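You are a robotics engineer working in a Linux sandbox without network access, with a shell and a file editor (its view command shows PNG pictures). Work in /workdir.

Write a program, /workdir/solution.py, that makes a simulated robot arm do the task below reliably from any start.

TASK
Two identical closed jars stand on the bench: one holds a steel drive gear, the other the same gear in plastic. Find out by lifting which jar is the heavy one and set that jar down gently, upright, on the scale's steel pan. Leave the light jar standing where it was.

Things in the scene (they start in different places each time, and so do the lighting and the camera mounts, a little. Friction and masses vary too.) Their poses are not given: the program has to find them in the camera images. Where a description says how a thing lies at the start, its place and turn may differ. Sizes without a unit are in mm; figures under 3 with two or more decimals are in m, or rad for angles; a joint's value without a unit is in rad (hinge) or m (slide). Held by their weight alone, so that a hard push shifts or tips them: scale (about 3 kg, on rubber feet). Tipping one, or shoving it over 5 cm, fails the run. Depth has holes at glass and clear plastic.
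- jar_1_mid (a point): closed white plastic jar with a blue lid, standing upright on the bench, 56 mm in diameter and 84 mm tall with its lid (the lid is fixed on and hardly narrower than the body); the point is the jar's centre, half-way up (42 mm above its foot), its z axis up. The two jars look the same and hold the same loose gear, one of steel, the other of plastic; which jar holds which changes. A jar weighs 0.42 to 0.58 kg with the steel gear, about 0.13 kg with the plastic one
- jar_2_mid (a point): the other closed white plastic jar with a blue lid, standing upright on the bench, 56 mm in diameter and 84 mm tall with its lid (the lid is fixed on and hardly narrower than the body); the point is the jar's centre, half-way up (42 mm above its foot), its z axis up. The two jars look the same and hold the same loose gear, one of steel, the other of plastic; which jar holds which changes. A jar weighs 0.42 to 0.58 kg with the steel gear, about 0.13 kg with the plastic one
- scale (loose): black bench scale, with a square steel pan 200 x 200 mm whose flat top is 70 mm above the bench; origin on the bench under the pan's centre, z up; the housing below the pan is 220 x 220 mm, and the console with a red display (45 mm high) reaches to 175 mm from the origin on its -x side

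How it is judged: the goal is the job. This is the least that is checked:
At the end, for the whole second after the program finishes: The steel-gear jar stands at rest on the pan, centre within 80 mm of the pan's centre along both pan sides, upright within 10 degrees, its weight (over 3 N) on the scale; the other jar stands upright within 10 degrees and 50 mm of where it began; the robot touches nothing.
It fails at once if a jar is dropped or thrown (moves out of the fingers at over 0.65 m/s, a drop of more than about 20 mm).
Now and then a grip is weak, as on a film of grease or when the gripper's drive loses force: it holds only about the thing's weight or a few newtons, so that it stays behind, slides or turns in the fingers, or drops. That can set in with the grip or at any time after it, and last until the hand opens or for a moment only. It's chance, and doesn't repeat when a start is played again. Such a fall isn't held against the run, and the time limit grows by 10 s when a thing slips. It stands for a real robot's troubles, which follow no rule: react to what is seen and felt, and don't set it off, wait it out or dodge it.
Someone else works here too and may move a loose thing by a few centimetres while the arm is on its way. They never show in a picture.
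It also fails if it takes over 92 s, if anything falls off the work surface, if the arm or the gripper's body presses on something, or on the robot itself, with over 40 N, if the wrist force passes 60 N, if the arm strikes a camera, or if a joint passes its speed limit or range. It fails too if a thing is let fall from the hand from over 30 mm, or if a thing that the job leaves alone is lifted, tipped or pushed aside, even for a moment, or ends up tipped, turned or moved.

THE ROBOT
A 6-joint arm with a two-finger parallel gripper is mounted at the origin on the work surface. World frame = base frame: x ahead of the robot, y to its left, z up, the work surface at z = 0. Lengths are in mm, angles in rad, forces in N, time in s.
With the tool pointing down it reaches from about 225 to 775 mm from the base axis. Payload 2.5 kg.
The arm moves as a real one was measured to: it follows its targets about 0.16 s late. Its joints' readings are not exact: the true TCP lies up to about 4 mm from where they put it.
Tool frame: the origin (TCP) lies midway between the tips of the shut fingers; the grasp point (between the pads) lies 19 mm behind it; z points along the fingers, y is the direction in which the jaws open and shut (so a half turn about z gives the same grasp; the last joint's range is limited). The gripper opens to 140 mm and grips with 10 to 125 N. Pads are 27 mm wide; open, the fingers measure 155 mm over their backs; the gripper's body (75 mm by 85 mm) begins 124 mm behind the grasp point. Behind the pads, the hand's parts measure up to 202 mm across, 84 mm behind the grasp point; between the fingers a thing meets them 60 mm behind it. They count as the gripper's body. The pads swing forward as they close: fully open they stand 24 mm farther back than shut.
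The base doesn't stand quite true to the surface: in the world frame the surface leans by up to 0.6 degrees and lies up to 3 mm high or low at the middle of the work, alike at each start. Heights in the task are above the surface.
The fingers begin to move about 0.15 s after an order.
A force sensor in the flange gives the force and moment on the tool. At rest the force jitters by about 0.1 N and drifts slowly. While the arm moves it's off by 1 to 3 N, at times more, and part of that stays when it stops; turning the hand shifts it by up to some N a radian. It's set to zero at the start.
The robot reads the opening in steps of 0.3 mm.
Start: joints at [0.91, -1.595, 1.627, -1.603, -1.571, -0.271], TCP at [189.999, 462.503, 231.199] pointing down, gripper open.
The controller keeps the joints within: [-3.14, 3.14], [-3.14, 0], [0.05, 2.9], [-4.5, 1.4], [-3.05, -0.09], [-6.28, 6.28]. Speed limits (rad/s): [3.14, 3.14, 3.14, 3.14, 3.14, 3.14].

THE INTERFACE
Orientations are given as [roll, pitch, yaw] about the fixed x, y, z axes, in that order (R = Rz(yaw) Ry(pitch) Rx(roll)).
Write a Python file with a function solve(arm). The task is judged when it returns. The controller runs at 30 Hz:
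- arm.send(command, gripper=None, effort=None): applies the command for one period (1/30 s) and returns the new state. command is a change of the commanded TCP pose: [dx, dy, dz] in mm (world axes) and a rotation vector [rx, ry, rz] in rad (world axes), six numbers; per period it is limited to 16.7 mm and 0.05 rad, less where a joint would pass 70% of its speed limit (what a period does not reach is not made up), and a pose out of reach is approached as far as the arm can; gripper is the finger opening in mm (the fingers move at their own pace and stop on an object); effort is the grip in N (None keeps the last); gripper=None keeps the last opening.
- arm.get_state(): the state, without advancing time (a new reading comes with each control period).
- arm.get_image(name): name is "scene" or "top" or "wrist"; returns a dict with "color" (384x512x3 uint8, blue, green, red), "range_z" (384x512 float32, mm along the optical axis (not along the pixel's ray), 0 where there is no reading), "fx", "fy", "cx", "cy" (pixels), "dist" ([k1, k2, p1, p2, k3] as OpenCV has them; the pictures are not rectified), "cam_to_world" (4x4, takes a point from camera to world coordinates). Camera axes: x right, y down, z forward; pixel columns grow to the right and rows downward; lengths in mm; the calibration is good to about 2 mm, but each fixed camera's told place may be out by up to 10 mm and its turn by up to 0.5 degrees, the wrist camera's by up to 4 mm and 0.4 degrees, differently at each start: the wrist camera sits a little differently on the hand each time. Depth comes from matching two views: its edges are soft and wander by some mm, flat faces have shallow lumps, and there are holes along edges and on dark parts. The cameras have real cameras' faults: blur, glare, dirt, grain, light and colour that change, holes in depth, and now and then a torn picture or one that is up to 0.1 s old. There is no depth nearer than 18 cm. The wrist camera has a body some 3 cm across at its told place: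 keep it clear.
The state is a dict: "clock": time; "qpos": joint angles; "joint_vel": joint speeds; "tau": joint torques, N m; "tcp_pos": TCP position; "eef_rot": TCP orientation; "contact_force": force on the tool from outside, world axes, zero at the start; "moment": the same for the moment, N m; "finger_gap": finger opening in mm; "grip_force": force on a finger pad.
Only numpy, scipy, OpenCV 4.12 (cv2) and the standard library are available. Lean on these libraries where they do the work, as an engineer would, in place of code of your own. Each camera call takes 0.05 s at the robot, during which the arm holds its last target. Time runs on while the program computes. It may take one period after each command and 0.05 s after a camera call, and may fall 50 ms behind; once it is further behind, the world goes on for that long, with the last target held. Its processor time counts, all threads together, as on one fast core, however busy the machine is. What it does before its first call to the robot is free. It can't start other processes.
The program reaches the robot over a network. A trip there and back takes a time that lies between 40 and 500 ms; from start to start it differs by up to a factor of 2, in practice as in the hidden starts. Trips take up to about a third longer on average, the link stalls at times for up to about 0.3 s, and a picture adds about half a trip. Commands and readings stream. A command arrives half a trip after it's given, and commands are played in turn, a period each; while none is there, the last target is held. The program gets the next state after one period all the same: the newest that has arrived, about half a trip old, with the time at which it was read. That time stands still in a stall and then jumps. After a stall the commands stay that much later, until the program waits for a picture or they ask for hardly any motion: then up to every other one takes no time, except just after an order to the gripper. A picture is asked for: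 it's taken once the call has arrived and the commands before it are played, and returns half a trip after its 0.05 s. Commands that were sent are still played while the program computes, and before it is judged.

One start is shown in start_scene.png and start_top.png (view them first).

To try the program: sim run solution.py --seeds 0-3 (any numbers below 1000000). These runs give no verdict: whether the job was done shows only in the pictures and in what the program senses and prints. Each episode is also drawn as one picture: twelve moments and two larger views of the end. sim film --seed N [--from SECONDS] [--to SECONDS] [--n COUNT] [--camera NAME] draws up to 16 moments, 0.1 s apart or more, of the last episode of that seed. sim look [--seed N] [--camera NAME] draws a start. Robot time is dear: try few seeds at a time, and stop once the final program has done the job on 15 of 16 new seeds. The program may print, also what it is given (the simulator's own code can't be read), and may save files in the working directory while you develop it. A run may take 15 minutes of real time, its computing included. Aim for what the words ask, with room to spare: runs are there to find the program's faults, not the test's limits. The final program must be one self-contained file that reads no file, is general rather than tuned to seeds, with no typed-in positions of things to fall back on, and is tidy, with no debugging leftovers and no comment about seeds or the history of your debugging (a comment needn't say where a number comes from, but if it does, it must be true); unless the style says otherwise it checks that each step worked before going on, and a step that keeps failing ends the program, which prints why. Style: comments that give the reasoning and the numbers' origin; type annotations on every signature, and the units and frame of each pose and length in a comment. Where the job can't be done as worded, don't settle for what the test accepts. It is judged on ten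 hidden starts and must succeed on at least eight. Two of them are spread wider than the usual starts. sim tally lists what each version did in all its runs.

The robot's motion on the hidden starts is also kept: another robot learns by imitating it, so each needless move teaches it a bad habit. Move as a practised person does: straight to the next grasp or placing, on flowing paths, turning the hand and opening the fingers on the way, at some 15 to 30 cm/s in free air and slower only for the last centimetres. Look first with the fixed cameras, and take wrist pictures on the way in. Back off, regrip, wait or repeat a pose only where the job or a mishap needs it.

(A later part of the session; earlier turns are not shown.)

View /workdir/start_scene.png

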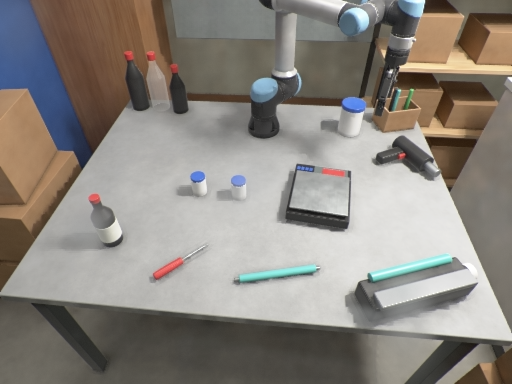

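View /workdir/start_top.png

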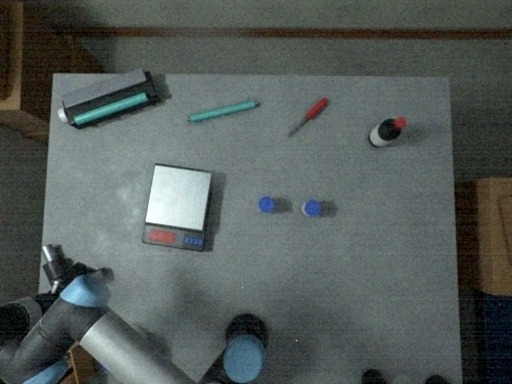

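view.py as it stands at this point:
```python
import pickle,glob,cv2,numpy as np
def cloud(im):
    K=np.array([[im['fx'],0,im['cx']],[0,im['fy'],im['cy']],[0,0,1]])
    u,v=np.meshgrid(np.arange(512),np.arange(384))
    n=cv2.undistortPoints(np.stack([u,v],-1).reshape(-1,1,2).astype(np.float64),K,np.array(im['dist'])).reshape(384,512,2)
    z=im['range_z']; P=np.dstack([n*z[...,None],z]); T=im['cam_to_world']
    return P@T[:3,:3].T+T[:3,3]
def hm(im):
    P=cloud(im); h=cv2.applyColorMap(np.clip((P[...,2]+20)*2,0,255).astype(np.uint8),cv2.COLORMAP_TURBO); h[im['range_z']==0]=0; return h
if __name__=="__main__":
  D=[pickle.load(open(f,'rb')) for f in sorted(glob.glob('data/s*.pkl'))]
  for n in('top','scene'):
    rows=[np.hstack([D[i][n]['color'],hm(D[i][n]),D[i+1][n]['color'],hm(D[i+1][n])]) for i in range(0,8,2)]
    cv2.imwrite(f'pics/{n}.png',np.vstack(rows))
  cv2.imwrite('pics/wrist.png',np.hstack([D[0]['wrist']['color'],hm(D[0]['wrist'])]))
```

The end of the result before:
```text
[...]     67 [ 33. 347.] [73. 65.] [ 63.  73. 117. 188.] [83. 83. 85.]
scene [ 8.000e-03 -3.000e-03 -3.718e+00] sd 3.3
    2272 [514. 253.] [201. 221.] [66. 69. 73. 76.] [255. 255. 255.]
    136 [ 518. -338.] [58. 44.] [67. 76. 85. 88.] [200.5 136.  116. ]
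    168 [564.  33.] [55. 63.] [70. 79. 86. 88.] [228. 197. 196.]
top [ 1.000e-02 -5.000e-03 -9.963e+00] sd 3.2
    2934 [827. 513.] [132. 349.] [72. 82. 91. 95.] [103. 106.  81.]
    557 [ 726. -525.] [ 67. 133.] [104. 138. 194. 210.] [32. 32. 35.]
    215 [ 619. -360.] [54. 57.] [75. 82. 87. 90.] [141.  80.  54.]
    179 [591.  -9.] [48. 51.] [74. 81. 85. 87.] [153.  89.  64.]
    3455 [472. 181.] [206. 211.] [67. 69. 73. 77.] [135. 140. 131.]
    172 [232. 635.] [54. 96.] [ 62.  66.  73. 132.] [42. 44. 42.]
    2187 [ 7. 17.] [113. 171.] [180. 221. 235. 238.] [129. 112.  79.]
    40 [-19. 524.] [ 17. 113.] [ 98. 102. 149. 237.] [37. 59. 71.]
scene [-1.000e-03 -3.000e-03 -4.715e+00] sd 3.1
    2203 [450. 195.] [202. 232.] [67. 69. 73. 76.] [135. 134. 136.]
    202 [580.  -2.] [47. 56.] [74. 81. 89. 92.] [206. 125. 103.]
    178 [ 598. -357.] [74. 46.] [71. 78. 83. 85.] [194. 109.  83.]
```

```bash
cd /workdir; mkdir -p exp; cat > exp1.py <<'E'
import pickle,os,cv2,numpy as np
from scipy.spatial.transform import Rotation as Ro
def cloud(im):
    K=np.array([[im['fx'],0,im['cx']],[0,im['fy'],im['cy']],[0,0,1]])
    u,v=np.meshgrid(np.arange(512),np.arange(384))
    n=cv2.undistortPoints(np.stack([u,v],-1).reshape(-1,1,2).astype(np.float32),K,np.array(im['dist'])).reshape(384,512,2)
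    z=im['range_z']; P=np.dstack([n*z[...,None],z]); T=im['cam_to_world']
    return P@T[:3,:3].T+T[:3,3]
def solve(arm):
    log=[];ims=[]
    s=arm.get_state();cur=np.array(s['tcp_pos']);yaw=[s['eef_rot'][2]]
    def send(d,dy=0,g=None,e=None,tag=''):
        s=arm.send([*d,0,0,dy],g,e);cur[:]+=d;yaw[0]+=dy;log.append((tag,cur.copy(),s));return s
    def go(p,T,y=None,g=None,tag=''):
        a=cur.copy();y0=yaw[0];y=y0 if y is None else y;n=int(T*30)
        for i in range(1,n+1):
            t=i/n;k=t**3*(10-15*t+6*t*t);send(a+(np.array(p)-a)*k-cur,y0+(y-y0)*k-yaw[0],g,tag=tag)
    def hold(n,g=None,e=None,tag=''):
        for i in range(n): s=send(np.zeros(3),0,g,e,tag)
        return s
    def pic(n,tag):
        im=arm.get_image(n);ims.append((tag,im,arm.get_state()));return im
    im=pic('top','top');P=cloud(im);ok=im['range_z']>0
    Q=P[ok];Q=Q[(np.hypot(Q[:,0],Q[:,1])<850)&(Q[:,0]>100)&(abs(Q[:,2])<40)][::7]
    A=np.c_[Q[:,:2],np.ones(len(Q))];k=np.ones(len(Q),bool)
    for t in(15,10,8):
        c=np.linalg.lstsq(A[k],Q[k,2],rcond=None)[0];k=abs(A@c-Q[:,2])<t
    h=P[...,2]-P[...,:2]@c[:2]-c[2]
    N,L=cv2.connectedComponents((ok&(h>58)&(h<110)&(P[...,0]>280)&(np.hypot(P[...,0],P[...,1])<790)).astype(np.uint8))
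    J=[];pan=None
    for i in range(1,N):
        m=L==i;col=np.median(im['color'][m],0)
        if 120<m.sum()<300 and col[0]>col[2]*1.3:J.append(P[m][:,:2].mean(0))
        if m.sum()>2500:pan=P[m][:,:2].mean(0)
    j=min(J,key=lambda j:j[1]);print(J,pan)
    go([*j,125],4,y=np.pi/2,g=110,tag='approach')
    im=pic('wrist','hover');P=cloud(im);c=im['color'].astype(int)
    m=(im['range_z']>0)&(P[...,2]>70)&(P[...,2]<100)&(np.linalg.norm(P[...,:2]-j,axis=-1)<65)
    j=P[m][:,:2].mean(0);print(j,np.median(P[m][:,2]))
    go([*j,35],1,tag='down');pic('wrist','bottom');hold(15,tag='rest')
    hold(40,0,30,'close');pic('wrist','closed')
    go([*j,55],.5,tag='lift');pic('wrist','lifted');hold(30,tag='weigh');pic('scene','scene')
    go([*j,140],.8,tag='up');go([*pan,140],2.5,tag='carry');pic('wrist','pan');go([*pan,113],.6,tag='lower')
    f0=hold(15,tag='rest2')['contact_force'][2]
    for i in range(80):
        s=send(np.array([0,0,-8/30]),tag='creep')
        if s['contact_force'][2]-f0>3:break
    hold(20,tag='touch');hold(25,110,tag='open');go([*pan,200],1,tag='retreat');pic('wrist','end')
    pickle.dump((log,ims),open(f'exp/e{len(os.listdir("exp"))}.pkl','wb'))
E
sim run exp1.py --seeds 1-2; ls exp pics
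```

```text
seed 1: ran (20.87 s)
  peaks (forces smoothed over 0.04 s; joint_speed as a share of its limit): {'wrist_N': 26.65, 'joint_speed': 0.32}
  printed:
    [array([ 608.87835989, -197.9651788 ]), array([485.0151916 ,  11.32702895])] [425.82714782 346.60444412]
    [ 618.57431105 -214.75724912] 87.61051299945623
seed 2: ran (21.71 s)
  peaks (forces smoothed over 0.04 s; joint_speed as a share of its limit): {'wrist_N': 27.76, 'joint_speed': 0.38}; upsets: ['scale was moved 19 mm at 13.7 s']
  printed:
    [array([602.42546201,  31.51149474]), array([ 485.37982561, -255.97109175])] [595.62892818 224.94759601]
    [ 478.4145894  -263.33512927] 83.79976650365268
seed 1 drawn, picture: /workdir/pics/film_10_1.png
seed 2 drawn, picture: /workdir/pics/film_10_2.png
2 run
exp:
e0.pkl
e1.pkl

pics:
film_10_1.png
film_10_2.png
look_1.png
scene.png
top.png
wrist.png
```

```bash
cd /workdir; cat > v2.py <<'E'
import pickle,sys,cv2,numpy as np
from view import hm
rows=[]
for f in ('exp/e0.pkl','exp/e1.pkl'):
    log,ims=pickle.load(open(f,'rb'))
    W=[i for t,i,s in ims if t in('hover','bottom','lifted','pan')]
    rows+= [np.hstack([i['color'] for i in W]),np.hstack([hm(i) for i in W])]
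    print(f,[(t,round(s['clock'],2)) for t,i,s in ims])
    last=None
    for k,(t,c,s) in enumerate(log):
        if t!=last or (k%10==0) or t in('creep','touch','lift') and k%2==0 or t in('close','open','weigh') and k%3==0:
            print(t,round(s['clock'],2),'cz',c[2].round(1),(s['tcp_pos']-c).round(1),'F',s['contact_force'].round(2),'gap',round(s['finger_gap'],1),round(s['grip_force'],1),'tau',s['tau'][1:3].round(2))
        last=t
cv2.imwrite('pics/w.png',np.vstack(rows))
E
python3 v2.py
```

View /workdir/pics/w.png

View /workdir/pics/film_10_2.png

```text
exp/e0.pkl [('top', 0.3), ('hover', 4.74), ('bottom', 6.19), ('closed', 8.47), ('lifted', 9.43), ('scene', 10.87), ('pan', 14.6), ('end', 20.28)]
approach 0.32 cz 231.2 [-0.  0.  0.] F [ 0.14 -0.16 -0.08] gap 140.1 0.0 tau [-22.49 -23.71]
approach 0.67 cz 230.5 [-2.   4.8  0.7] F [ 0.16  0.02 -0.1 ] gap 140.1 0.0 tau [-22.54 -23.67]
approach 1.0 cz 226.9 [-10.8  26.2   3.9] F [-0.32  0.33  0.56] gap 110.1 0.0 tau [-22.95 -23.11]
approach 1.33 cz 219.3 [-24.4  59.5   8.8] F [ 0.04 -0.16 -0.91] gap 110.1 0.0 tau [-21.98 -22.67]
approach 1.66 cz 207.6 [-38.9  95.4  14.2] F [-0.85 -0.07 -0.5 ] gap 110.1 0.0 tau [-18.32 -22.92]
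approach 1.98 cz 192.8 [-51.  125.9  18.8] F [-0.73  1.04 -0.29] gap 110.1 0.0 tau [-12.45 -23.57]
approach 2.33 cz 176.4 [-56.3 140.1  20.9] F [-0.08  0.68 -0.2 ] gap 110.1 0.0 tau [ -5.77 -24.36]
approach 2.67 cz 160.3 [-55.4 138.9  20.5] F [-1.4   0.47 -0.84] gap 110.1 0.0 tau [ -3.14 -24.91]
approach 2.99 cz 146.0 [-50.9 127.7  19. ] F [ 0.8  -0.47  0.5 ] gap 110.1 0.0 tau [ -7.1  -24.67]
approach 3.33 cz 135.1 [-40.3 100.4  15.1] F [ 0.84 -0.44  0.1 ] gap 110.1 0.0 tau [-15.1  -23.74]
approach 3.67 cz 128.3 [-25.8  63.8   9.6] F [ 0.28 -1.16  0.72] gap 110.1 0.0 tau [-22.81 -22.64]
approach 3.99 cz 125.4 [-12.5  30.7   4.6] F [0.82 0.71 0.07] gap 110.1 0.0 tau [-27.76 -22.01]
down 4.78 cz 125.0 [-0.   0.1  0. ] F [1.18 0.6  0.23] gap 110.1 0.0 tau [-29.16 -22.67]
down 5.1 cz 101.5 [ 1.8  1.9 23.5] F [0.88 0.56 0.24] gap 110.1 0.0 tau [-28.95 -22.48]
down 5.44 cz 49.7 [ 4.9  4.7 60.2] F [-0.29  1.02  0.84] gap 110.1 0.0 tau [-27.17 -20.17]
rest 6.22 cz 35.0 [-0.   0.1  0.3] F [0.67 0.45 0.46] gap 110.1 0.0 tau [-30.99 -20.93]
rest 6.56 cz 35.0 [0. 0. 0.] F [ 0.8  -0.13  0.05] gap 110.1 0.0 tau [-30.74 -20.68]
close 6.72 cz 35.0 [ 0.  0. -0.] F [0.52 0.06 0.08] gap 110.1 0.0 tau [-30.73 -20.66]
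close 6.83 cz 35.0 [ 0.  0. -0.] F [ 0.51 -0.21  0.27] gap 110.1 0.0 tau [-30.73 -20.67]
close 6.88 cz 35.0 [ 0.  0. -0.] F [ 0.85 -0.12 -0.06] gap 110.1 0.0 tau [-30.73 -20.67]
close 6.92 cz 35.0 [ 0.  0. -0.] F [1.   0.24 0.25] gap 110.1 0.0 tau [-30.74 -20.68]
close 7.02 cz 35.0 [ 0.  0. -0.] F [ 0.84 -0.17  0.39] gap 110.1 0.0 tau [-30.73 -20.68]
close 7.12 cz 35.0 [ 0.  0. -0.] F [ 0.93 -0.04  0.04] gap 107.7 0.0 tau [-30.59 -20.57]
close 7.22 cz 35.0 [ 0.  0. -0.] F [ 0.81  0.14 -0.05] gap 85.5 0.0 tau [-30.74 -20.69]
close 7.33 cz 35.0 [-0.1 -0.  -0. ] F [-6.04 -1.16  0.59] gap 58.5 0.7 tau [-30.   -20.46]
close 7.42 cz 35.0 [ 0.1 -0.2  0.3] F [-0.05  1.31  3.76] gap 55.7 30.3 tau [-28.76 -19.43]
close 7.53 cz 35.0 [ 0.1 -0.2  0.3] F [-0.06  1.34  4.25] gap 55.7 30.3 tau [-28.8  -19.41]
close 7.54 cz 35.0 [ 0.1 -0.2  0.3] F [-0.32  1.28  3.77] gap 55.7 30.3 tau [-28.79 -19.41]
close 7.62 cz 35.0 [ 0.1 -0.2  0.3] F [-0.21  1.14  3.83] gap 55.7 30.3 tau [-28.79 -19.41]
close 7.72 cz 35.0 [ 0.1 -0.2  0.3] F [-0.18  1.33  4.05] gap 55.7 30.3 tau [-28.79 -19.41]
close 7.82 cz 35.0 [ 0.1 -0.2  0.3] F [-0.03  1.41  4.08] gap 55.7 30.3 tau [-28.78 -19.41]
close 7.89 cz 35.0 [ 0.1 -0.2  0.3] F [-0.19  1.07  3.67] gap 55.7 30.3 tau [-28.79 -19.41]
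close 7.92 cz 35.0 [ 0.1 -0.2  0.3] F [-0.34  1.43  3.8 ] gap 55.7 30.3 tau [-28.79 -19.41]
close 8.03 cz 35.0 [ 0.1 -0.2  0.3] F [-0.18  1.26  4.05] gap 55.7 30.3 tau [-28.8 -19.4]
lift 8.5 cz 35.1 [ 0.1 -0.2  0.2] F [-0.18  1.42  3.8 ] gap 55.7 30.3 tau [-28.79 -19.41]
lift 8.54 cz 35.4 [ 0.1 -0.2 -0.1] F [-0.32  1.38  4.04] gap 55.7 30.3 tau [-28.79 -19.41]
lift 8.61 cz 37.4 [ 0.1 -0.2 -2.2] F [-0.23  1.02  3.84] gap 55.7 30.3 tau [-28.8 -19.4]
lift 8.68 cz 41.3 [ 0.1 -0.2 -6.1] F [-0.13  1.45  4.01] gap 55.7 30.3 tau [-28.79 -19.41]
lift 8.74 cz 46.2 [  0.1  -0.2 -11. ] F [-0.24  1.33  3.76] gap 55.7 30.3 tau [-28.79 -19.41]
lift 8.81 cz 50.8 [  0.1  -0.2 -15.5] F [0.1  0.75 3.84] gap 55.7 30.3 tau [-28.98 -19.54]
lift 8.88 cz 53.8 [  0.1  -0.1 -18.5] F [ 1.49  0.21 -2.  ] gap 55.7 30.2 tau [-32.03 -21.23]
lift 8.93 cz 54.9 [ -0.2   0.2 -19.3] F [ 0.89  0.99 -6.4 ] gap 55.7 30.6 tau [-35.77 -24.92]
weigh 9.46 cz 55.0 [-0.2  0.2 -0.7] F [ 0.1   0.32 -4.59] gap 55.7 30.6 tau [-32.66 -23.24]
weigh 9.53 cz 55.0 [-0.3  0.2 -0.6] F [-0.31 -0.36 -5.22] gap 55.7 30.6 tau [-32.82 -23.37]
weigh 9.62 cz 55.0 [-0.3  0.3 -0.5] F [-0.46 -0.16 -4.77] gap 55.7 30.6 tau [-32.91 -23.46]
weigh 9.72 cz 55.0 [-0.3  0.3 -0.5] F [ 0.11  0.05 -4.66] gap 55.7 30.6 tau [-32.92 -23.47]
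weigh 9.78 cz 55.0 [-0.3  0.3 -0.5] F [-0.17  0.11 -5.  ] gap 55.7 30.6 tau [-32.94 -23.48]
weigh 9.82 cz 55.0 [-0.3  0.3 -0.5] F [-0.07  0.14 -4.92] gap 55.7 30.6 tau [-32.94 -23.48]
weigh 9.93 cz 55.0 [-0.3  0.3 -0.5] F [-0.19  0.07 -5.02] gap 55.7 30.6 tau [-32.93 -23.48]
weigh 10.03 cz 55.0 [-0.3  0.3 -0.5] F [-0.22  0.38 -4.95] gap 55.7 30.6 tau [-32.93 -23.49]
weigh 10.12 cz 55.0 [-0.3  0.3 -0.5] F [-0.19 -0.1  -4.76] gap 55.7 30.6 tau [-32.94 -23.48]
weigh 10.22 cz 55.0 [-0.3  0.3 -0.5] F [-0.23  0.12 -4.99] gap 55.7 30.6 tau [-32.94 -23.48]
weigh 10.32 cz 55.0 [-0.3  0.3 -0.5] F [-0.1   0.01 -5.24] gap 55.7 30.6 tau [-32.94 -23.49]
weigh 10.43 cz 55.0 [-0.3  0.3 -0.5] F [-0.29  0.09 -5.06] gap 55.7 30.6 tau [-32.93 -23.49]
up 10.89 cz 55.1 [-0.3  0.3 -0.5] F [ 0.02 -0.12 -4.88] gap 55.7 30.6 tau [-32.94 -23.49]
up 11.23 cz 90.9 [ -0.3   0.3 -36.3] F [-0.45  0.11 -5.34] gap 55.7 30.6 tau [-33.57 -24.07]
up 11.57 cz 138.6 [ -0.3   0.3 -61.9] F [ 0.2   0.48 -6.97] gap 55.7 30.6 tau [-34.55 -26.81]
carry 11.7 cz 140.0 [ -0.1   0.1 -39.8] F [ 0.07  0.3  -5.37] gap 55.7 30.6 tau [-31.22 -24.54]
carry 11.9 cz 140.0 [ -0.7  -3.5 -10.1] F [ 0.16 -0.   -3.49] gap 55.7 30.6 tau [-28.42 -21.48]
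carry 12.23 cz 140.0 [ -9.3 -37.5  -0.7] F [ 0.96 -0.55 -5.18] gap 55.7 30.6 tau [-31.79 -24.78]
carry 12.57 cz 140.0 [-23.1 -95.2  -0.5] F [ 0.22 -1.21 -5.91] gap 55.7 30.6 tau [-31.42 -24.77]
carry 12.89 cz 140.0 [ -33.8 -141.9   -0.4] F [-0.45  0.26 -5.69] gap 55.7 30.6 tau [-28.9 -25.5]
carry 13.23 cz 140.0 [ -34.9 -148.2   -0.5] F [ 0.47  0.05 -5.32] gap 55.7 30.6 tau [-27.93 -26.75]
carry 13.57 cz 140.0 [ -27.4 -117.2   -0.3] F [-0.13  0.79 -5.71] gap 55.7 30.6 tau [-32.04 -26.25]
carry 13.9 cz 140.0 [-14.3 -60.8  -0.4] F [ 0.92  1.15 -4.68] gap 55.7 30.6 tau [-38.28 -24.93]
lower 14.64 cz 140.0 [-0.4 -0.2 -0.5] F [ 0.5   0.76 -5.07] gap 55.7 30.6 tau [-41.52 -25.59]
lower 14.68 cz 139.7 [-0.4 -0.2 -0.3] F [ 0.49  0.5  -5.44] gap 55.7 30.6 tau [-41.49 -25.62]
lower 15.01 cz 118.7 [-0.3 -0.  20.7] F [ 0.3   0.44 -4.96] gap 55.7 30.6 tau [-40.94 -24.98]
rest2 15.24 cz 113.0 [-0.2 -0.  18.7] F [ 0.28  0.53 -4.58] gap 55.7 30.6 tau [-40.35 -24.29]
rest2 15.34 cz 113.0 [-0.3 -0.  11.5] F [ 0.67  0.6  -4.45] gap 55.7 30.6 tau [-41.84 -25.91]
rest2 15.68 cz 113.0 [-0.4 -0.1 -0.2] F [ 0.48  0.69 -4.98] gap 55.7 30.6 tau [-42.   -25.66]
creep 15.74 cz 112.7 [-0.4 -0.1 -0.2] F [ 0.15  0.32 -5.03] gap 55.7 30.6 tau [-41.85 -25.47]
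creep 15.81 cz 112.2 [-0.4 -0.1  0.3] F [ 0.23  0.41 -5.43] gap 55.7 30.6 tau [-41.78 -25.39]
creep 15.87 cz 111.7 [-0.3 -0.1  0.8] F [-0.21  1.02 -4.95] gap 55.7 30.6 tau [-41.76 -25.36]
creep 15.94 cz 111.1 [-0.4 -0.1  1.3] F [-0.09  0.68 -4.85] gap 55.7 30.6 tau [-41.75 -25.33]
creep 16.01 cz 110.6 [-0.3 -0.1  1.8] F [-0.05  0.55 -4.82] gap 55.7 30.6 tau [-41.73 -25.3 ]
creep 16.07 cz 110.1 [-0.3 -0.1  2.3] F [-0.17  0.71 -4.66] gap 55.7 30.6 tau [-41.48 -25.02]
creep 16.14 cz 109.5 [-0.3 -0.1  2.6] F [-0.02  0.65 -4.74] gap 55.7 30.6 tau [-41.56 -25.13]
creep 16.21 cz 109.0 [-0.3 -0.1  2.7] F [ 0.81  0.32 -4.85] gap 55.7 30.6 tau [-41.68 -25.22]
creep 16.27 cz 108.5 [-0.3 -0.1  2.8] F [ 0.84 -0.04 -5.36] gap 55.7 30.6 tau [-41.73 -25.26]
creep 16.34 cz 107.9 [-0.3 -0.1  2.8] F [ 0.25 -0.   -4.91] gap 55.7 30.6 tau [-41.75 -25.27]
creep 16.41 cz 107.4 [-0.3 -0.1  2.8] F [ 0.49  0.24 -5.27] gap 55.7 30.6 tau [-41.77 -25.27]
creep 16.48 cz 106.9 [-0.3 -0.1  2.8] F [ 1.    0.28 -5.25] gap 55.7 30.6 tau [-41.78 -25.27]
creep 16.54 cz 106.3 [-0.3 -0.1  2.8] F [ 0.51 -0.04 -4.77] gap 55.7 30.6 tau [-41.78 -25.26]
creep 16.61 cz 105.8 [-0.3 -0.1  2.8] F [-0.04  0.95 -4.92] gap 55.7 30.6 tau [-41.79 -25.25]
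creep 16.68 cz 105.3 [-0.4 -0.1  2.8] F [ 0.11  0.19 -5.03] gap 55.7 30.6 tau [-41.79 -25.26]
creep 16.73 cz 104.7 [-0.4 -0.1  2.9] F [ 0.06 -0.13 -5.29] gap 55.7 30.6 tau [-41.8  -25.24]
creep 16.81 cz 104.2 [-0.3 -0.1  2.8] F [ 0.39 -0.31 -5.23] gap 55.7 30.6 tau [-41.81 -25.23]
creep 16.88 cz 103.7 [-0.4 -0.1  2.8] F [-0.16 -0.22 -4.81] gap 55.7 30.6 tau [-41.82 -25.22]
creep 16.93 cz 103.1 [-0.4 -0.1  2.9] F [-0.27 -0.34 -4.47] gap 55.7 30.6 tau [-41.82 -25.21]
creep 17.01 cz 102.6 [-0.4 -0.1  2.8] F [ 0.53  0.31 -5.45] gap 55.7 30.6 tau [-41.83 -25.21]
creep 17.06 cz 102.1 [-0.4 -0.1  2.9] F [ 0.46  0.06 -5.28] gap 55.7 30.6 tau [-41.84 -25.2 ]
creep 17.14 cz 101.5 [-0.4 -0.1  2.8] F [ 0.12  0.53 -5.38] gap 55.7 30.6 tau [-41.85 -25.18]
creep 17.21 cz 101.0 [-0.2 -0.   3. ] F [-1.37  0.23  0.44] gap 55.7 31.0 tau [-38.21 -22.81]
touch 17.24 cz 101.0 [-0.1 -0.   3. ] F [-1.66 -0.13  2.78] gap 55.7 31.2 tau [-36.87 -22.02]
touch 17.27 cz 101.0 [ 0.  -0.   2.9] F [-1.93 -0.2   4.84] gap 55.7 31.4 tau [-35.52 -21.18]
touch 17.34 cz 101.0 [0.2 0.  2.8] F [-3.06 -0.01  9.67] gap 55.7 31.7 tau [-32.83 -19.51]
touch 17.41 cz 101.0 [0.4 0.1 2.7] F [-4.11 -0.09 13.71] gap 55.7 32.0 tau [-30.05 -17.78]
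touch 17.48 cz 101.0 [0.6 0.1 2.6] F [-4.49 -0.95 18.14] gap 55.7 32.4 tau [-27.14 -16.02]
touch 17.54 cz 101.0 [0.7 0.1 2.5] F [-5.45 -0.81 23.09] gap 55.7 32.7 tau [-24.52 -14.53]
touch 17.6 cz 101.0 [0.8 0.2 2.5] F [-5.69 -1.21 25.27] gap 55.7 32.8 tau [-23.41 -13.85]
touch 17.68 cz 101.0 [0.9 0.2 2.4] F [-5.97 -1.14 25.99] gap 55.7 32.9 tau [-22.86 -13.49]
touch 17.73 cz 101.0 [0.9 0.2 2.4] F [-6.1  -1.22 26.49] gap 55.7 32.9 tau [-22.69 -13.36]
touch 17.81 cz 101.0 [0.9 0.2 2.4] F [-6.17 -1.1  26.66] gap 55.7 32.9 tau [-22.61 -13.29]
touch 17.88 cz 101.0 [0.9 0.2 2.4] F [-6.14 -1.31 26.65] gap 55.7 32.9 tau [-22.56 -13.27]
open 17.91 cz 101.0 [0.9 0.2 2.4] F [-6.41 -1.13 26.98] gap 55.7 32.9 tau [-22.55 -13.27]
open 18.01 cz 101.0 [0.9 0.2 2.4] F [-6.37 -1.13 26.73] gap 55.7 32.9 tau [-22.54 -13.26]
open 18.11 cz 101.0 [0.9 0.2 2.4] F [-6.32 -1.08 26.68] gap 55.7 32.9 tau [-22.54 -13.26]
open 18.21 cz 101.0 [0.9 0.2 2.4] F [-6.36 -1.26 26.82] gap 55.7 32.9 tau [-22.54 -13.25]
open 18.31 cz 101.0 [0.9 0.2 2.3] F [1.11 1.18 2.78] gap 58.0 0.0 tau [-29.2 -17.3]
open 18.33 cz 101.0 [0.5 0.1 1.5] F [ 0.7   0.4  -0.54] gap 63.5 0.0 tau [-41.38 -24.28]
open 18.4 cz 101.0 [0.  0.  0.3] F [0.07 0.57 0.11] gap 80.0 0.0 tau [-39.86 -23.41]
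open 18.51 cz 101.0 [-0.  0.  0.] F [-0.1   0.62  0.14] gap 107.2 0.0 tau [-38.8  -22.74]
open 18.61 cz 101.0 [0. 0. 0.] F [-0.27  0.54  0.22] gap 110.1 0.0 tau [-38.71 -22.72]
open 18.67 cz 101.0 [-0.  0.  0.] F [-0.03  0.93  0.35] gap 110.1 0.0 tau [-38.7  -22.71]
open 18.7 cz 101.0 [ 0. -0.  0.] F [-0.17  0.33  0.3 ] gap 110.1 0.0 tau [-38.69 -22.71]
retreat 18.73 cz 101.0 [ 0.  0. -0.] F [-0.01  0.66  0.19] gap 110.1 0.0 tau [-38.69 -22.71]
retreat 18.97 cz 117.1 [ -0.    0.  -16.1] F [0.02 0.87 0.31] gap 110.1 0.0 tau [-38.69 -22.71]
retreat 19.34 cz 174.1 [  0.  -0. -70.] F [ 0.6   0.13 -0.36] gap 110.1 0.0 tau [-39.78 -24.26]
retreat 19.68 cz 200.0 [  0.1   0.  -63.9] F [ 0.2   0.22 -0.77] gap 110.1 0.0 tau [-38.92 -24.9 ]
exp/e1.pkl [('top', 0.24), ('hover', 4.58), ('bottom', 5.92), ('closed', 8.08), ('lifted', 8.92), ('scene', 10.25), ('pan', 13.88), ('end', 19.48)]
approach 0.27 cz 231.2 [-0.  0.  0.] F [-0.12  0.1   0.04] gap 140.1 0.0 tau [-22.49 -23.71]
approach 0.6 cz 230.5 [-2.8  4.4  0.7] F [ 0.06 -0.1  -0.12] gap 137.8 0.0 tau [-22.43 -23.42]
approach 0.94 cz 226.9 [-14.   22.1   3.6] F [-0.6   1.97  0.06] gap 110.1 0.0 tau [-22.88 -23.  ]
approach 1.27 cz 219.3 [-30.2  47.8   7.7] F [0.22 1.53 0.49] gap 110.1 0.0 tau [-21.43 -22.86]
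approach 1.61 cz 207.6 [-46.3  73.7  11.9] F [-0.68  2.78 -0.93] gap 110.1 0.0 tau [-17.84 -23.25]
approach 1.94 cz 192.8 [-58.7  94.1  15.2] F [ 2.15  1.76 -0.  ] gap 110.1 0.0 tau [-12.7  -24.65]
approach 2.27 cz 176.4 [-66.8 107.6  17.3] F [1.57 1.59 1.14] gap 110.1 0.0 tau [-10.21 -24.58]
approach 2.61 cz 160.3 [-66.5 107.5  17.3] F [0.43 1.66 1.28] gap 110.1 0.0 tau [-12.1  -24.79]
approach 2.93 cz 146.0 [-60.7  97.9  15.9] F [0.03 1.44 1.43] gap 110.1 0.0 tau [-18.62 -24.28]
approach 3.27 cz 135.1 [-47.2  75.8  12.4] F [ 0.73  1.62 -0.34] gap 110.1 0.0 tau [-26.79 -23.34]
approach 3.61 cz 128.3 [-29.3  46.7   7.7] F [ 1.31  1.89 -1.34] gap 110.1 0.0 tau [-33.91 -22.47]
approach 3.94 cz 125.4 [-13.   20.6   3.3] F [ 0.93  1.29 -1.03] gap 110.1 0.0 tau [-38.28 -22.06]
down 4.62 cz 125.0 [-0.1  0.1  0. ] F [ 1.08  1.56 -0.28] gap 110.1 0.0 tau [-38.95 -22.97]
down 4.95 cz 101.5 [-2.5  4.3 23.2] F [1.11 1.3  0.05] gap 110.1 0.0 tau [-37.78 -22.17]
down 5.28 cz 49.7 [-5.3  9.6 51.9] F [0.88 1.5  0.07] gap 110.1 0.0 tau [-37.18 -21.56]
rest 5.95 cz 35.0 [-0.1  0.1  0.5] F [ 0.65  2.35 -0.05] gap 110.1 0.0 tau [-42.31 -21.91]
rest 6.28 cz 35.0 [-0.  0.  0.] F [ 0.63  2.1  -0.01] gap 110.1 0.0 tau [-41.78 -21.63]
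close 6.45 cz 35.0 [-0.  0.  0.] F [0.61 1.94 0.29] gap 110.1 0.0 tau [-41.77 -21.63]
close 6.55 cz 35.0 [ 0.  0. -0.] F [0.79 2.08 0.26] gap 110.1 0.0 tau [-41.77 -21.62]
close 6.62 cz 35.0 [ 0.  0. -0.] F [0.56 1.93 0.38] gap 110.1 0.0 tau [-41.78 -21.62]
close 6.65 cz 35.0 [0. 0. 0.] F [0.53 2.21 0.28] gap 110.1 0.0 tau [-41.77 -21.62]
close 6.75 cz 35.0 [0. 0. 0.] F [0.74 2.23 0.33] gap 110.1 0.0 tau [-41.76 -21.62]
close 6.85 cz 35.0 [0. 0. 0.] F [0.76 2.19 0.1 ] gap 91.9 0.0 tau [-41.79 -21.64]
close 6.95 cz 35.0 [-0.  0. -0.] F [ 0.87  2.31 -0.1 ] gap 66.8 0.0 tau [-41.78 -21.63]
close 7.05 cz 35.0 [ 0.2 -0.1  0.3] F [1.32 1.41 2.16] gap 54.1 31.0 tau [-39.58 -20.52]
close 7.15 cz 35.0 [ 0.2 -0.1  0.3] F [1.08 1.34 2.8 ] gap 54.1 31.1 tau [-40.   -20.37]
close 7.25 cz 35.0 [ 0.2 -0.1  0.3] F [0.78 1.42 2.7 ] gap 54.1 31.1 tau [-40.01 -20.37]
close 7.28 cz 35.0 [ 0.2 -0.1  0.3] F [1.26 1.47 2.62] gap 54.1 31.1 tau [-40.01 -20.36]
close 7.34 cz 35.0 [ 0.2 -0.1  0.3] F [1.23 1.92 1.1 ] gap 53.9 29.3 tau [-40.7  -20.71]
close 7.45 cz 35.0 [ 0.1 -0.1  0.1] F [1.   1.14 0.23] gap 54.6 6.9 tau [-41.76 -21.54]
close 7.55 cz 35.0 [ 0.  -0.1  0.1] F [0.73 1.27 0.48] gap 54.6 5.5 tau [-41.43 -21.34]
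close 7.62 cz 35.0 [ 0.  -0.1  0.1] F [0.46 1.59 0.39] gap 54.6 5.5 tau [-41.42 -21.33]
close 7.65 cz 35.0 [ 0.1 -0.1  0.1] F [0.77 1.27 0.46] gap 54.6 5.5 tau [-41.43 -21.34]
close 7.75 cz 35.0 [ 0.  -0.1  0.1] F [0.68 1.   0.71] gap 54.6 5.5 tau [-41.42 -21.34]
lift 8.12 cz 35.1 [ 0.1 -0.1  0.1] F [1.72 0.95 1.73] gap 53.9 31.1 tau [-40.91 -21.  ]
lift 8.15 cz 35.4 [ 0.1 -0.1 -0.2] F [1.32 1.08 1.83] gap 53.9 31.1 tau [-40.92 -21.  ]
lift 8.22 cz 37.4 [ 0.1 -0.1 -2.3] F [1.12 0.72 2.01] gap 53.9 31.1 tau [-40.91 -21.01]
lift 8.28 cz 41.3 [ 0.1 -0.1 -6.2] F [1.35 1.11 1.63] gap 53.9 31.1 tau [-40.91 -21.  ]
lift 8.35 cz 46.2 [  0.1  -0.1 -11.1] F [1.48 0.87 1.48] gap 53.9 31.1 tau [-41.1  -21.12]
lift 8.43 cz 50.8 [ -0.   -0.  -15.6] F [ 1.62  0.88 -2.98] gap 53.9 30.8 tau [-44.12 -23.19]
lift 8.48 cz 53.8 [ -0.3   0.2 -18.2] F [ 1.61  1.7  -5.11] gap 53.9 30.6 tau [-47.07 -25.67]
lift 8.55 cz 54.9 [ -0.4   0.3 -17.3] F [ 1.21  2.   -4.79] gap 53.9 30.6 tau [-46.65 -25.37]
weigh 8.95 cz 55.0 [-0.2  0.1 -1. ] F [ 1.17  1.74 -4.99] gap 53.9 30.6 tau [-43.87 -23.71]
weigh 9.02 cz 55.0 [-0.3  0.2 -0.7] F [ 1.35  1.61 -5.27] gap 53.9 30.6 tau [-44.15 -23.94]
weigh 9.12 cz 55.0 [-0.3  0.2 -0.6] F [ 1.41  1.37 -5.  ] gap 53.9 30.6 tau [-44.3  -24.09]
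weigh 9.22 cz 55.0 [-0.3  0.2 -0.5] F [ 1.63  1.54 -4.94] gap 53.9 30.6 tau [-44.33 -24.11]
weigh 9.29 cz 55.0 [-0.3  0.2 -0.5] F [ 1.11  1.96 -4.88] gap 53.9 30.6 tau [-44.34 -24.11]
weigh 9.32 cz 55.0 [-0.3  0.2 -0.5] F [ 1.25  1.66 -5.05] gap 53.9 30.6 tau [-44.33 -24.11]
weigh 9.42 cz 55.0 [-0.3  0.2 -0.5] F [ 1.41  1.58 -4.8 ] gap 53.9 30.6 tau [-44.34 -24.12]
weigh 9.52 cz 55.0 [-0.3  0.2 -0.5] F [ 1.4   1.56 -4.78] gap 53.9 30.6 tau [-44.34 -24.12]
weigh 9.62 cz 55.0 [-0.3  0.2 -0.5] F [ 1.48  1.7  -4.85] gap 53.9 30.6 tau [-44.35 -24.11]
weigh 9.72 cz 55.0 [-0.3  0.2 -0.5] F [ 1.63  1.42 -4.91] gap 53.9 30.6 tau [-44.35 -24.12]
weigh 9.82 cz 55.0 [-0.3  0.2 -0.5] F [ 1.4   1.6  -4.94] gap 53.9 30.6 tau [-44.34 -24.12]
weigh 9.92 cz 55.0 [-0.3  0.2 -0.5] F [ 1.28  1.22 -4.97] gap 53.9 30.6 tau [-44.35 -24.12]
up 10.28 cz 55.1 [-0.3  0.2 -0.6] F [ 1.51  1.48 -5.06] gap 53.9 30.6 tau [-44.34 -24.13]
up 10.62 cz 90.9 [ -0.4   0.2 -35.7] F [ 2.14  1.64 -5.87] gap 53.9 30.6 tau [-46.31 -25.93]
up 10.95 cz 138.6 [ -0.2   0.1 -49.2] F [ 1.54  2.49 -4.14] gap 53.9 30.6 tau [-44.4  -26.15]
carry 11.08 cz 140.0 [  0.   -0.  -26.7] F [ 0.07  1.56 -3.08] gap 53.9 30.6 tau [-41.32 -23.24]
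carry 11.28 cz 140.0 [ 1.4 -4.  -4.7] F [ 1.69  1.28 -3.84] gap 53.9 30.6 tau [-40.63 -22.31]
carry 11.62 cz 140.0 [ 13.6 -40.4  -0.7] F [ 0.77  0.48 -5.17] gap 53.9 30.6 tau [-44.88 -23.71]
carry 11.95 cz 140.0 [ 32.8 -95.7  -0.5] F [ 2.47  0.27 -4.15] gap 53.9 30.6 tau [-42.55 -23.59]
carry 12.28 cz 140.0 [  46.9 -134.6   -0.3] F [ 1.77  0.69 -4.86] gap 53.9 30.6 tau [-35.05 -25.28]
carry 12.62 cz 140.0 [  48.8 -138.2   -0.2] F [ 2.4   1.61 -3.85] gap 53.9 30.6 tau [-27.26 -26.83]
carry 12.95 cz 140.0 [  37.3 -105.2   -0.3] F [ 2.08  2.   -3.39] gap 53.9 30.6 tau [-25.6  -26.58]
carry 13.28 cz 140.0 [ 17.8 -51.   -0.3] F [ 2.02  3.46 -4.47] gap 53.9 30.6 tau [-29.11 -25.08]
lower 13.92 cz 140.0 [-0.2 -0.4 -0.4] F [ 1.3   2.11 -5.11] gap 53.9 30.6 tau [-31.27 -25.06]
lower 13.95 cz 139.7 [-0.2 -0.3 -0.1] F [ 1.26  1.77 -5.17] gap 53.9 30.6 tau [-31.24 -25.1 ]
lower 14.28 cz 118.7 [-0.2 -0.1 20.2] F [ 0.79  1.8  -4.13] gap 53.9 30.6 tau [-30.05 -23.54]
rest2 14.52 cz 113.0 [-0.2 -0.1 14.1] F [ 0.93  2.37 -4.2 ] gap 53.9 30.6 tau [-31.12 -24.78]
rest2 14.62 cz 113.0 [-0.3 -0.1  7.1] F [ 1.22  2.08 -5.08] gap 53.9 30.6 tau [-32.55 -26.25]
rest2 14.95 cz 113.0 [-0.3 -0.1 -0.3] F [ 1.12  2.08 -4.3 ] gap 53.9 30.6 tau [-31.7  -24.84]
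creep 15.02 cz 112.7 [-0.3 -0.1 -0.1] F [ 1.23  1.38 -4.25] gap 53.9 30.6 tau [-31.65 -24.76]
creep 15.08 cz 112.2 [-0.3 -0.1  0.4] F [ 1.17  1.6  -4.22] gap 53.9 30.6 tau [-31.61 -24.71]
creep 15.15 cz 111.7 [-0.3 -0.1  0.9] F [ 1.02  1.57 -4.47] gap 53.9 30.6 tau [-31.61 -24.7 ]
creep 15.22 cz 111.1 [-0.3 -0.1  1.5] F [ 0.99  1.93 -4.35] gap 53.9 30.6 tau [-31.59 -24.67]
creep 15.28 cz 110.6 [-0.3 -0.1  1.9] F [ 0.97  1.63 -4.48] gap 53.9 30.6 tau [-31.35 -24.39]
creep 15.36 cz 110.1 [-0.3 -0.1  2.1] F [ 1.47  1.5  -4.18] gap 53.9 30.6 tau [-31.45 -24.51]
creep 15.43 cz 109.5 [-0.3 -0.1  2.2] F [ 1.72  1.39 -3.91] gap 53.9 30.6 tau [-31.55 -24.59]
creep 15.48 cz 109.0 [-0.3 -0.1  2.4] F [ 1.49  1.25 -4.07] gap 53.9 30.6 tau [-31.59 -24.62]
creep 15.55 cz 108.5 [-0.3 -0.1  2.4] F [ 1.28  1.56 -4.58] gap 53.9 30.6 tau [-31.62 -24.64]
creep 15.62 cz 107.9 [-0.3 -0.1  2.4] F [ 1.06  1.3  -4.72] gap 53.9 30.6 tau [-31.61 -24.63]
creep 15.68 cz 107.4 [-0.3 -0.1  2.4] F [ 1.07  1.95 -4.74] gap 53.9 30.6 tau [-31.64 -24.63]
creep 15.75 cz 106.9 [-0.3 -0.1  2.4] F [ 0.67  2.16 -4.66] gap 53.9 30.6 tau [-31.65 -24.61]
creep 15.82 cz 106.3 [-0.3 -0.1  2.4] F [ 1.19  1.96 -5.11] gap 53.9 30.6 tau [-31.67 -24.62]
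creep 15.88 cz 105.8 [-0.3 -0.1  2.4] F [ 0.68  1.77 -4.42] gap 53.9 30.6 tau [-31.67 -24.6 ]
creep 15.95 cz 105.3 [-0.3 -0.1  2.4] F [ 0.84  1.56 -4.4 ] gap 53.9 30.6 tau [-31.67 -24.59]
creep 16.02 cz 104.7 [-0.3 -0.1  2.4] F [ 0.82  1.5  -3.84] gap 53.9 30.6 tau [-31.7  -24.58]
creep 16.08 cz 104.2 [-0.3 -0.1  2.4] F [ 1.04  1.05 -4.11] gap 53.9 30.6 tau [-31.69 -24.56]
creep 16.15 cz 103.7 [-0.3 -0.1  2.4] F [ 1.44  1.3  -4.33] gap 53.9 30.6 tau [-31.7  -24.55]
creep 16.22 cz 103.1 [-0.3 -0.1  2.4] F [ 1.02  1.22 -3.85] gap 53.9 30.6 tau [-31.72 -24.55]
creep 16.28 cz 102.6 [-0.3 -0.1  2.4] F [ 1.24  1.88 -4.45] gap 53.9 30.6 tau [-31.73 -24.53]
creep 16.36 cz 102.1 [-0.3 -0.1  2.3] F [ 1.18  1.56 -4.36] gap 53.9 30.6 tau [-31.73 -24.52]
creep 16.42 cz 101.5 [-0.3 -0.1  2.4] F [ 1.42  1.48 -4.15] gap 53.9 30.6 tau [-31.74 -24.52]
creep 16.48 cz 101.0 [-0.3 -0.1  2.4] F [ 1.08  1.17 -4.3 ] gap 53.9 30.6 tau [-31.76 -24.5 ]
creep 16.55 cz 100.5 [-0.3 -0.1  2.4] F [ 0.92  2.05 -4.23] gap 53.9 30.6 tau [-31.77 -24.49]
creep 16.62 cz 99.9 [-0.3 -0.1  2.4] F [ 1.4   2.36 -3.84] gap 53.9 30.6 tau [-31.77 -24.48]
touch 16.68 cz 99.7 [-0.2 -0.1  2.4] F [-0.6   1.    2.76] gap 53.9 31.1 tau [-28.22 -21.86]
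touch 16.75 cz 99.7 [0.1 0.1 2.3] F [-1.64  0.55  9.15] gap 53.9 31.6 tau [-25.02 -19.63]
touch 16.82 cz 99.7 [0.3 0.2 2.1] F [-2.7  -0.51 14.55] gap 53.9 32.0 tau [-21.8  -17.38]
touch 16.88 cz 99.7 [0.5 0.3 2.1] F [-3.09 -0.93 19.32] gap 53.9 32.5 tau [-19.27 -15.6 ]
touch 16.95 cz 99.7 [0.7 0.4 2. ] F [-4.33 -1.29 23.45] gap 53.9 32.9 tau [-17.29 -14.27]
touch 17.02 cz 99.7 [0.8 0.4 2. ] F [-4.3  -1.34 24.97] gap 53.9 33.0 tau [-16.48 -13.67]
touch 17.08 cz 99.7 [0.8 0.5 1.9] F [-4.38 -1.58 25.88] gap 53.9 33.1 tau [-16.17 -13.42]
touch 17.15 cz 99.7 [0.9 0.5 1.9] F [-4.15 -1.26 26.03] gap 53.9 33.1 tau [-16.06 -13.3 ]
touch 17.22 cz 99.7 [0.9 0.5 1.9] F [-4.49 -1.34 26.33] gap 53.9 33.1 tau [-16.02 -13.25]
touch 17.28 cz 99.7 [0.9 0.5 1.9] F [-4.09 -1.11 26.45] gap 53.9 33.2 tau [-15.97 -13.23]
open 17.35 cz 99.7 [0.9 0.5 1.9] F [-4.45 -1.17 26.02] gap 53.9 33.2 tau [-15.96 -13.23]
open 17.38 cz 99.7 [0.9 0.5 1.9] F [-4.57 -1.23 26.15] gap 53.9 33.2 tau [-15.96 -13.22]
open 17.48 cz 99.7 [0.9 0.5 1.9] F [-4.53 -1.1  26.33] gap 53.9 33.2 tau [-15.95 -13.23]
open 17.58 cz 99.7 [0.9 0.5 1.9] F [-4.12 -1.31 26.36] gap 53.9 33.2 tau [-15.95 -13.23]
open 17.62 cz 99.7 [0.9 0.5 1.9] F [-4.5  -1.14 26.3 ] gap 53.9 33.2 tau [-15.95 -13.22]
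open 17.68 cz 99.7 [0.8 0.5 1.8] F [0.14 2.38 1.24] gap 56.2 0.0 tau [-23.43 -18.18]
open 17.78 cz 99.7 [0.  0.  0.2] F [1.69 2.8  0.53] gap 80.5 0.0 tau [-30.02 -22.7 ]
open 17.88 cz 99.7 [-0. -0.  0.] F [1.62 2.42 1.3 ] gap 105.4 0.0 tau [-29.47 -22.32]
open 17.95 cz 99.7 [-0.  0.  0.] F [1.43 2.63 0.86] gap 110.1 0.0 tau [-29.4  -22.29]
open 17.98 cz 99.7 [-0.  0.  0.] F [1.4  2.44 0.87] gap 110.1 0.0 tau [-29.4  -22.31]
open 18.08 cz 99.7 [-0. -0. -0.] F [1.64 2.34 0.78] gap 110.1 0.0 tau [-29.39 -22.29]
retreat 18.18 cz 99.7 [-0.  0. -0.] F [1.28 2.5  1.02] gap 110.1 0.0 tau [-29.39 -22.3 ]
retreat 18.28 cz 101.6 [-0.   0.  -1.9] F [1.49 2.36 1.2 ] gap 110.1 0.0 tau [-29.39 -22.31]
retreat 18.62 cz 143.6 [ -0.1  -0.1 -41.4] F [ 1.7   2.05 -0.63] gap 110.1 0.0 tau [-31.3  -24.69]
retreat 18.95 cz 194.2 [  0.1   0.1 -53.3] F [ 2.08  1.63 -1.05] gap 110.1 0.0 tau [-28.92 -24.18]
```

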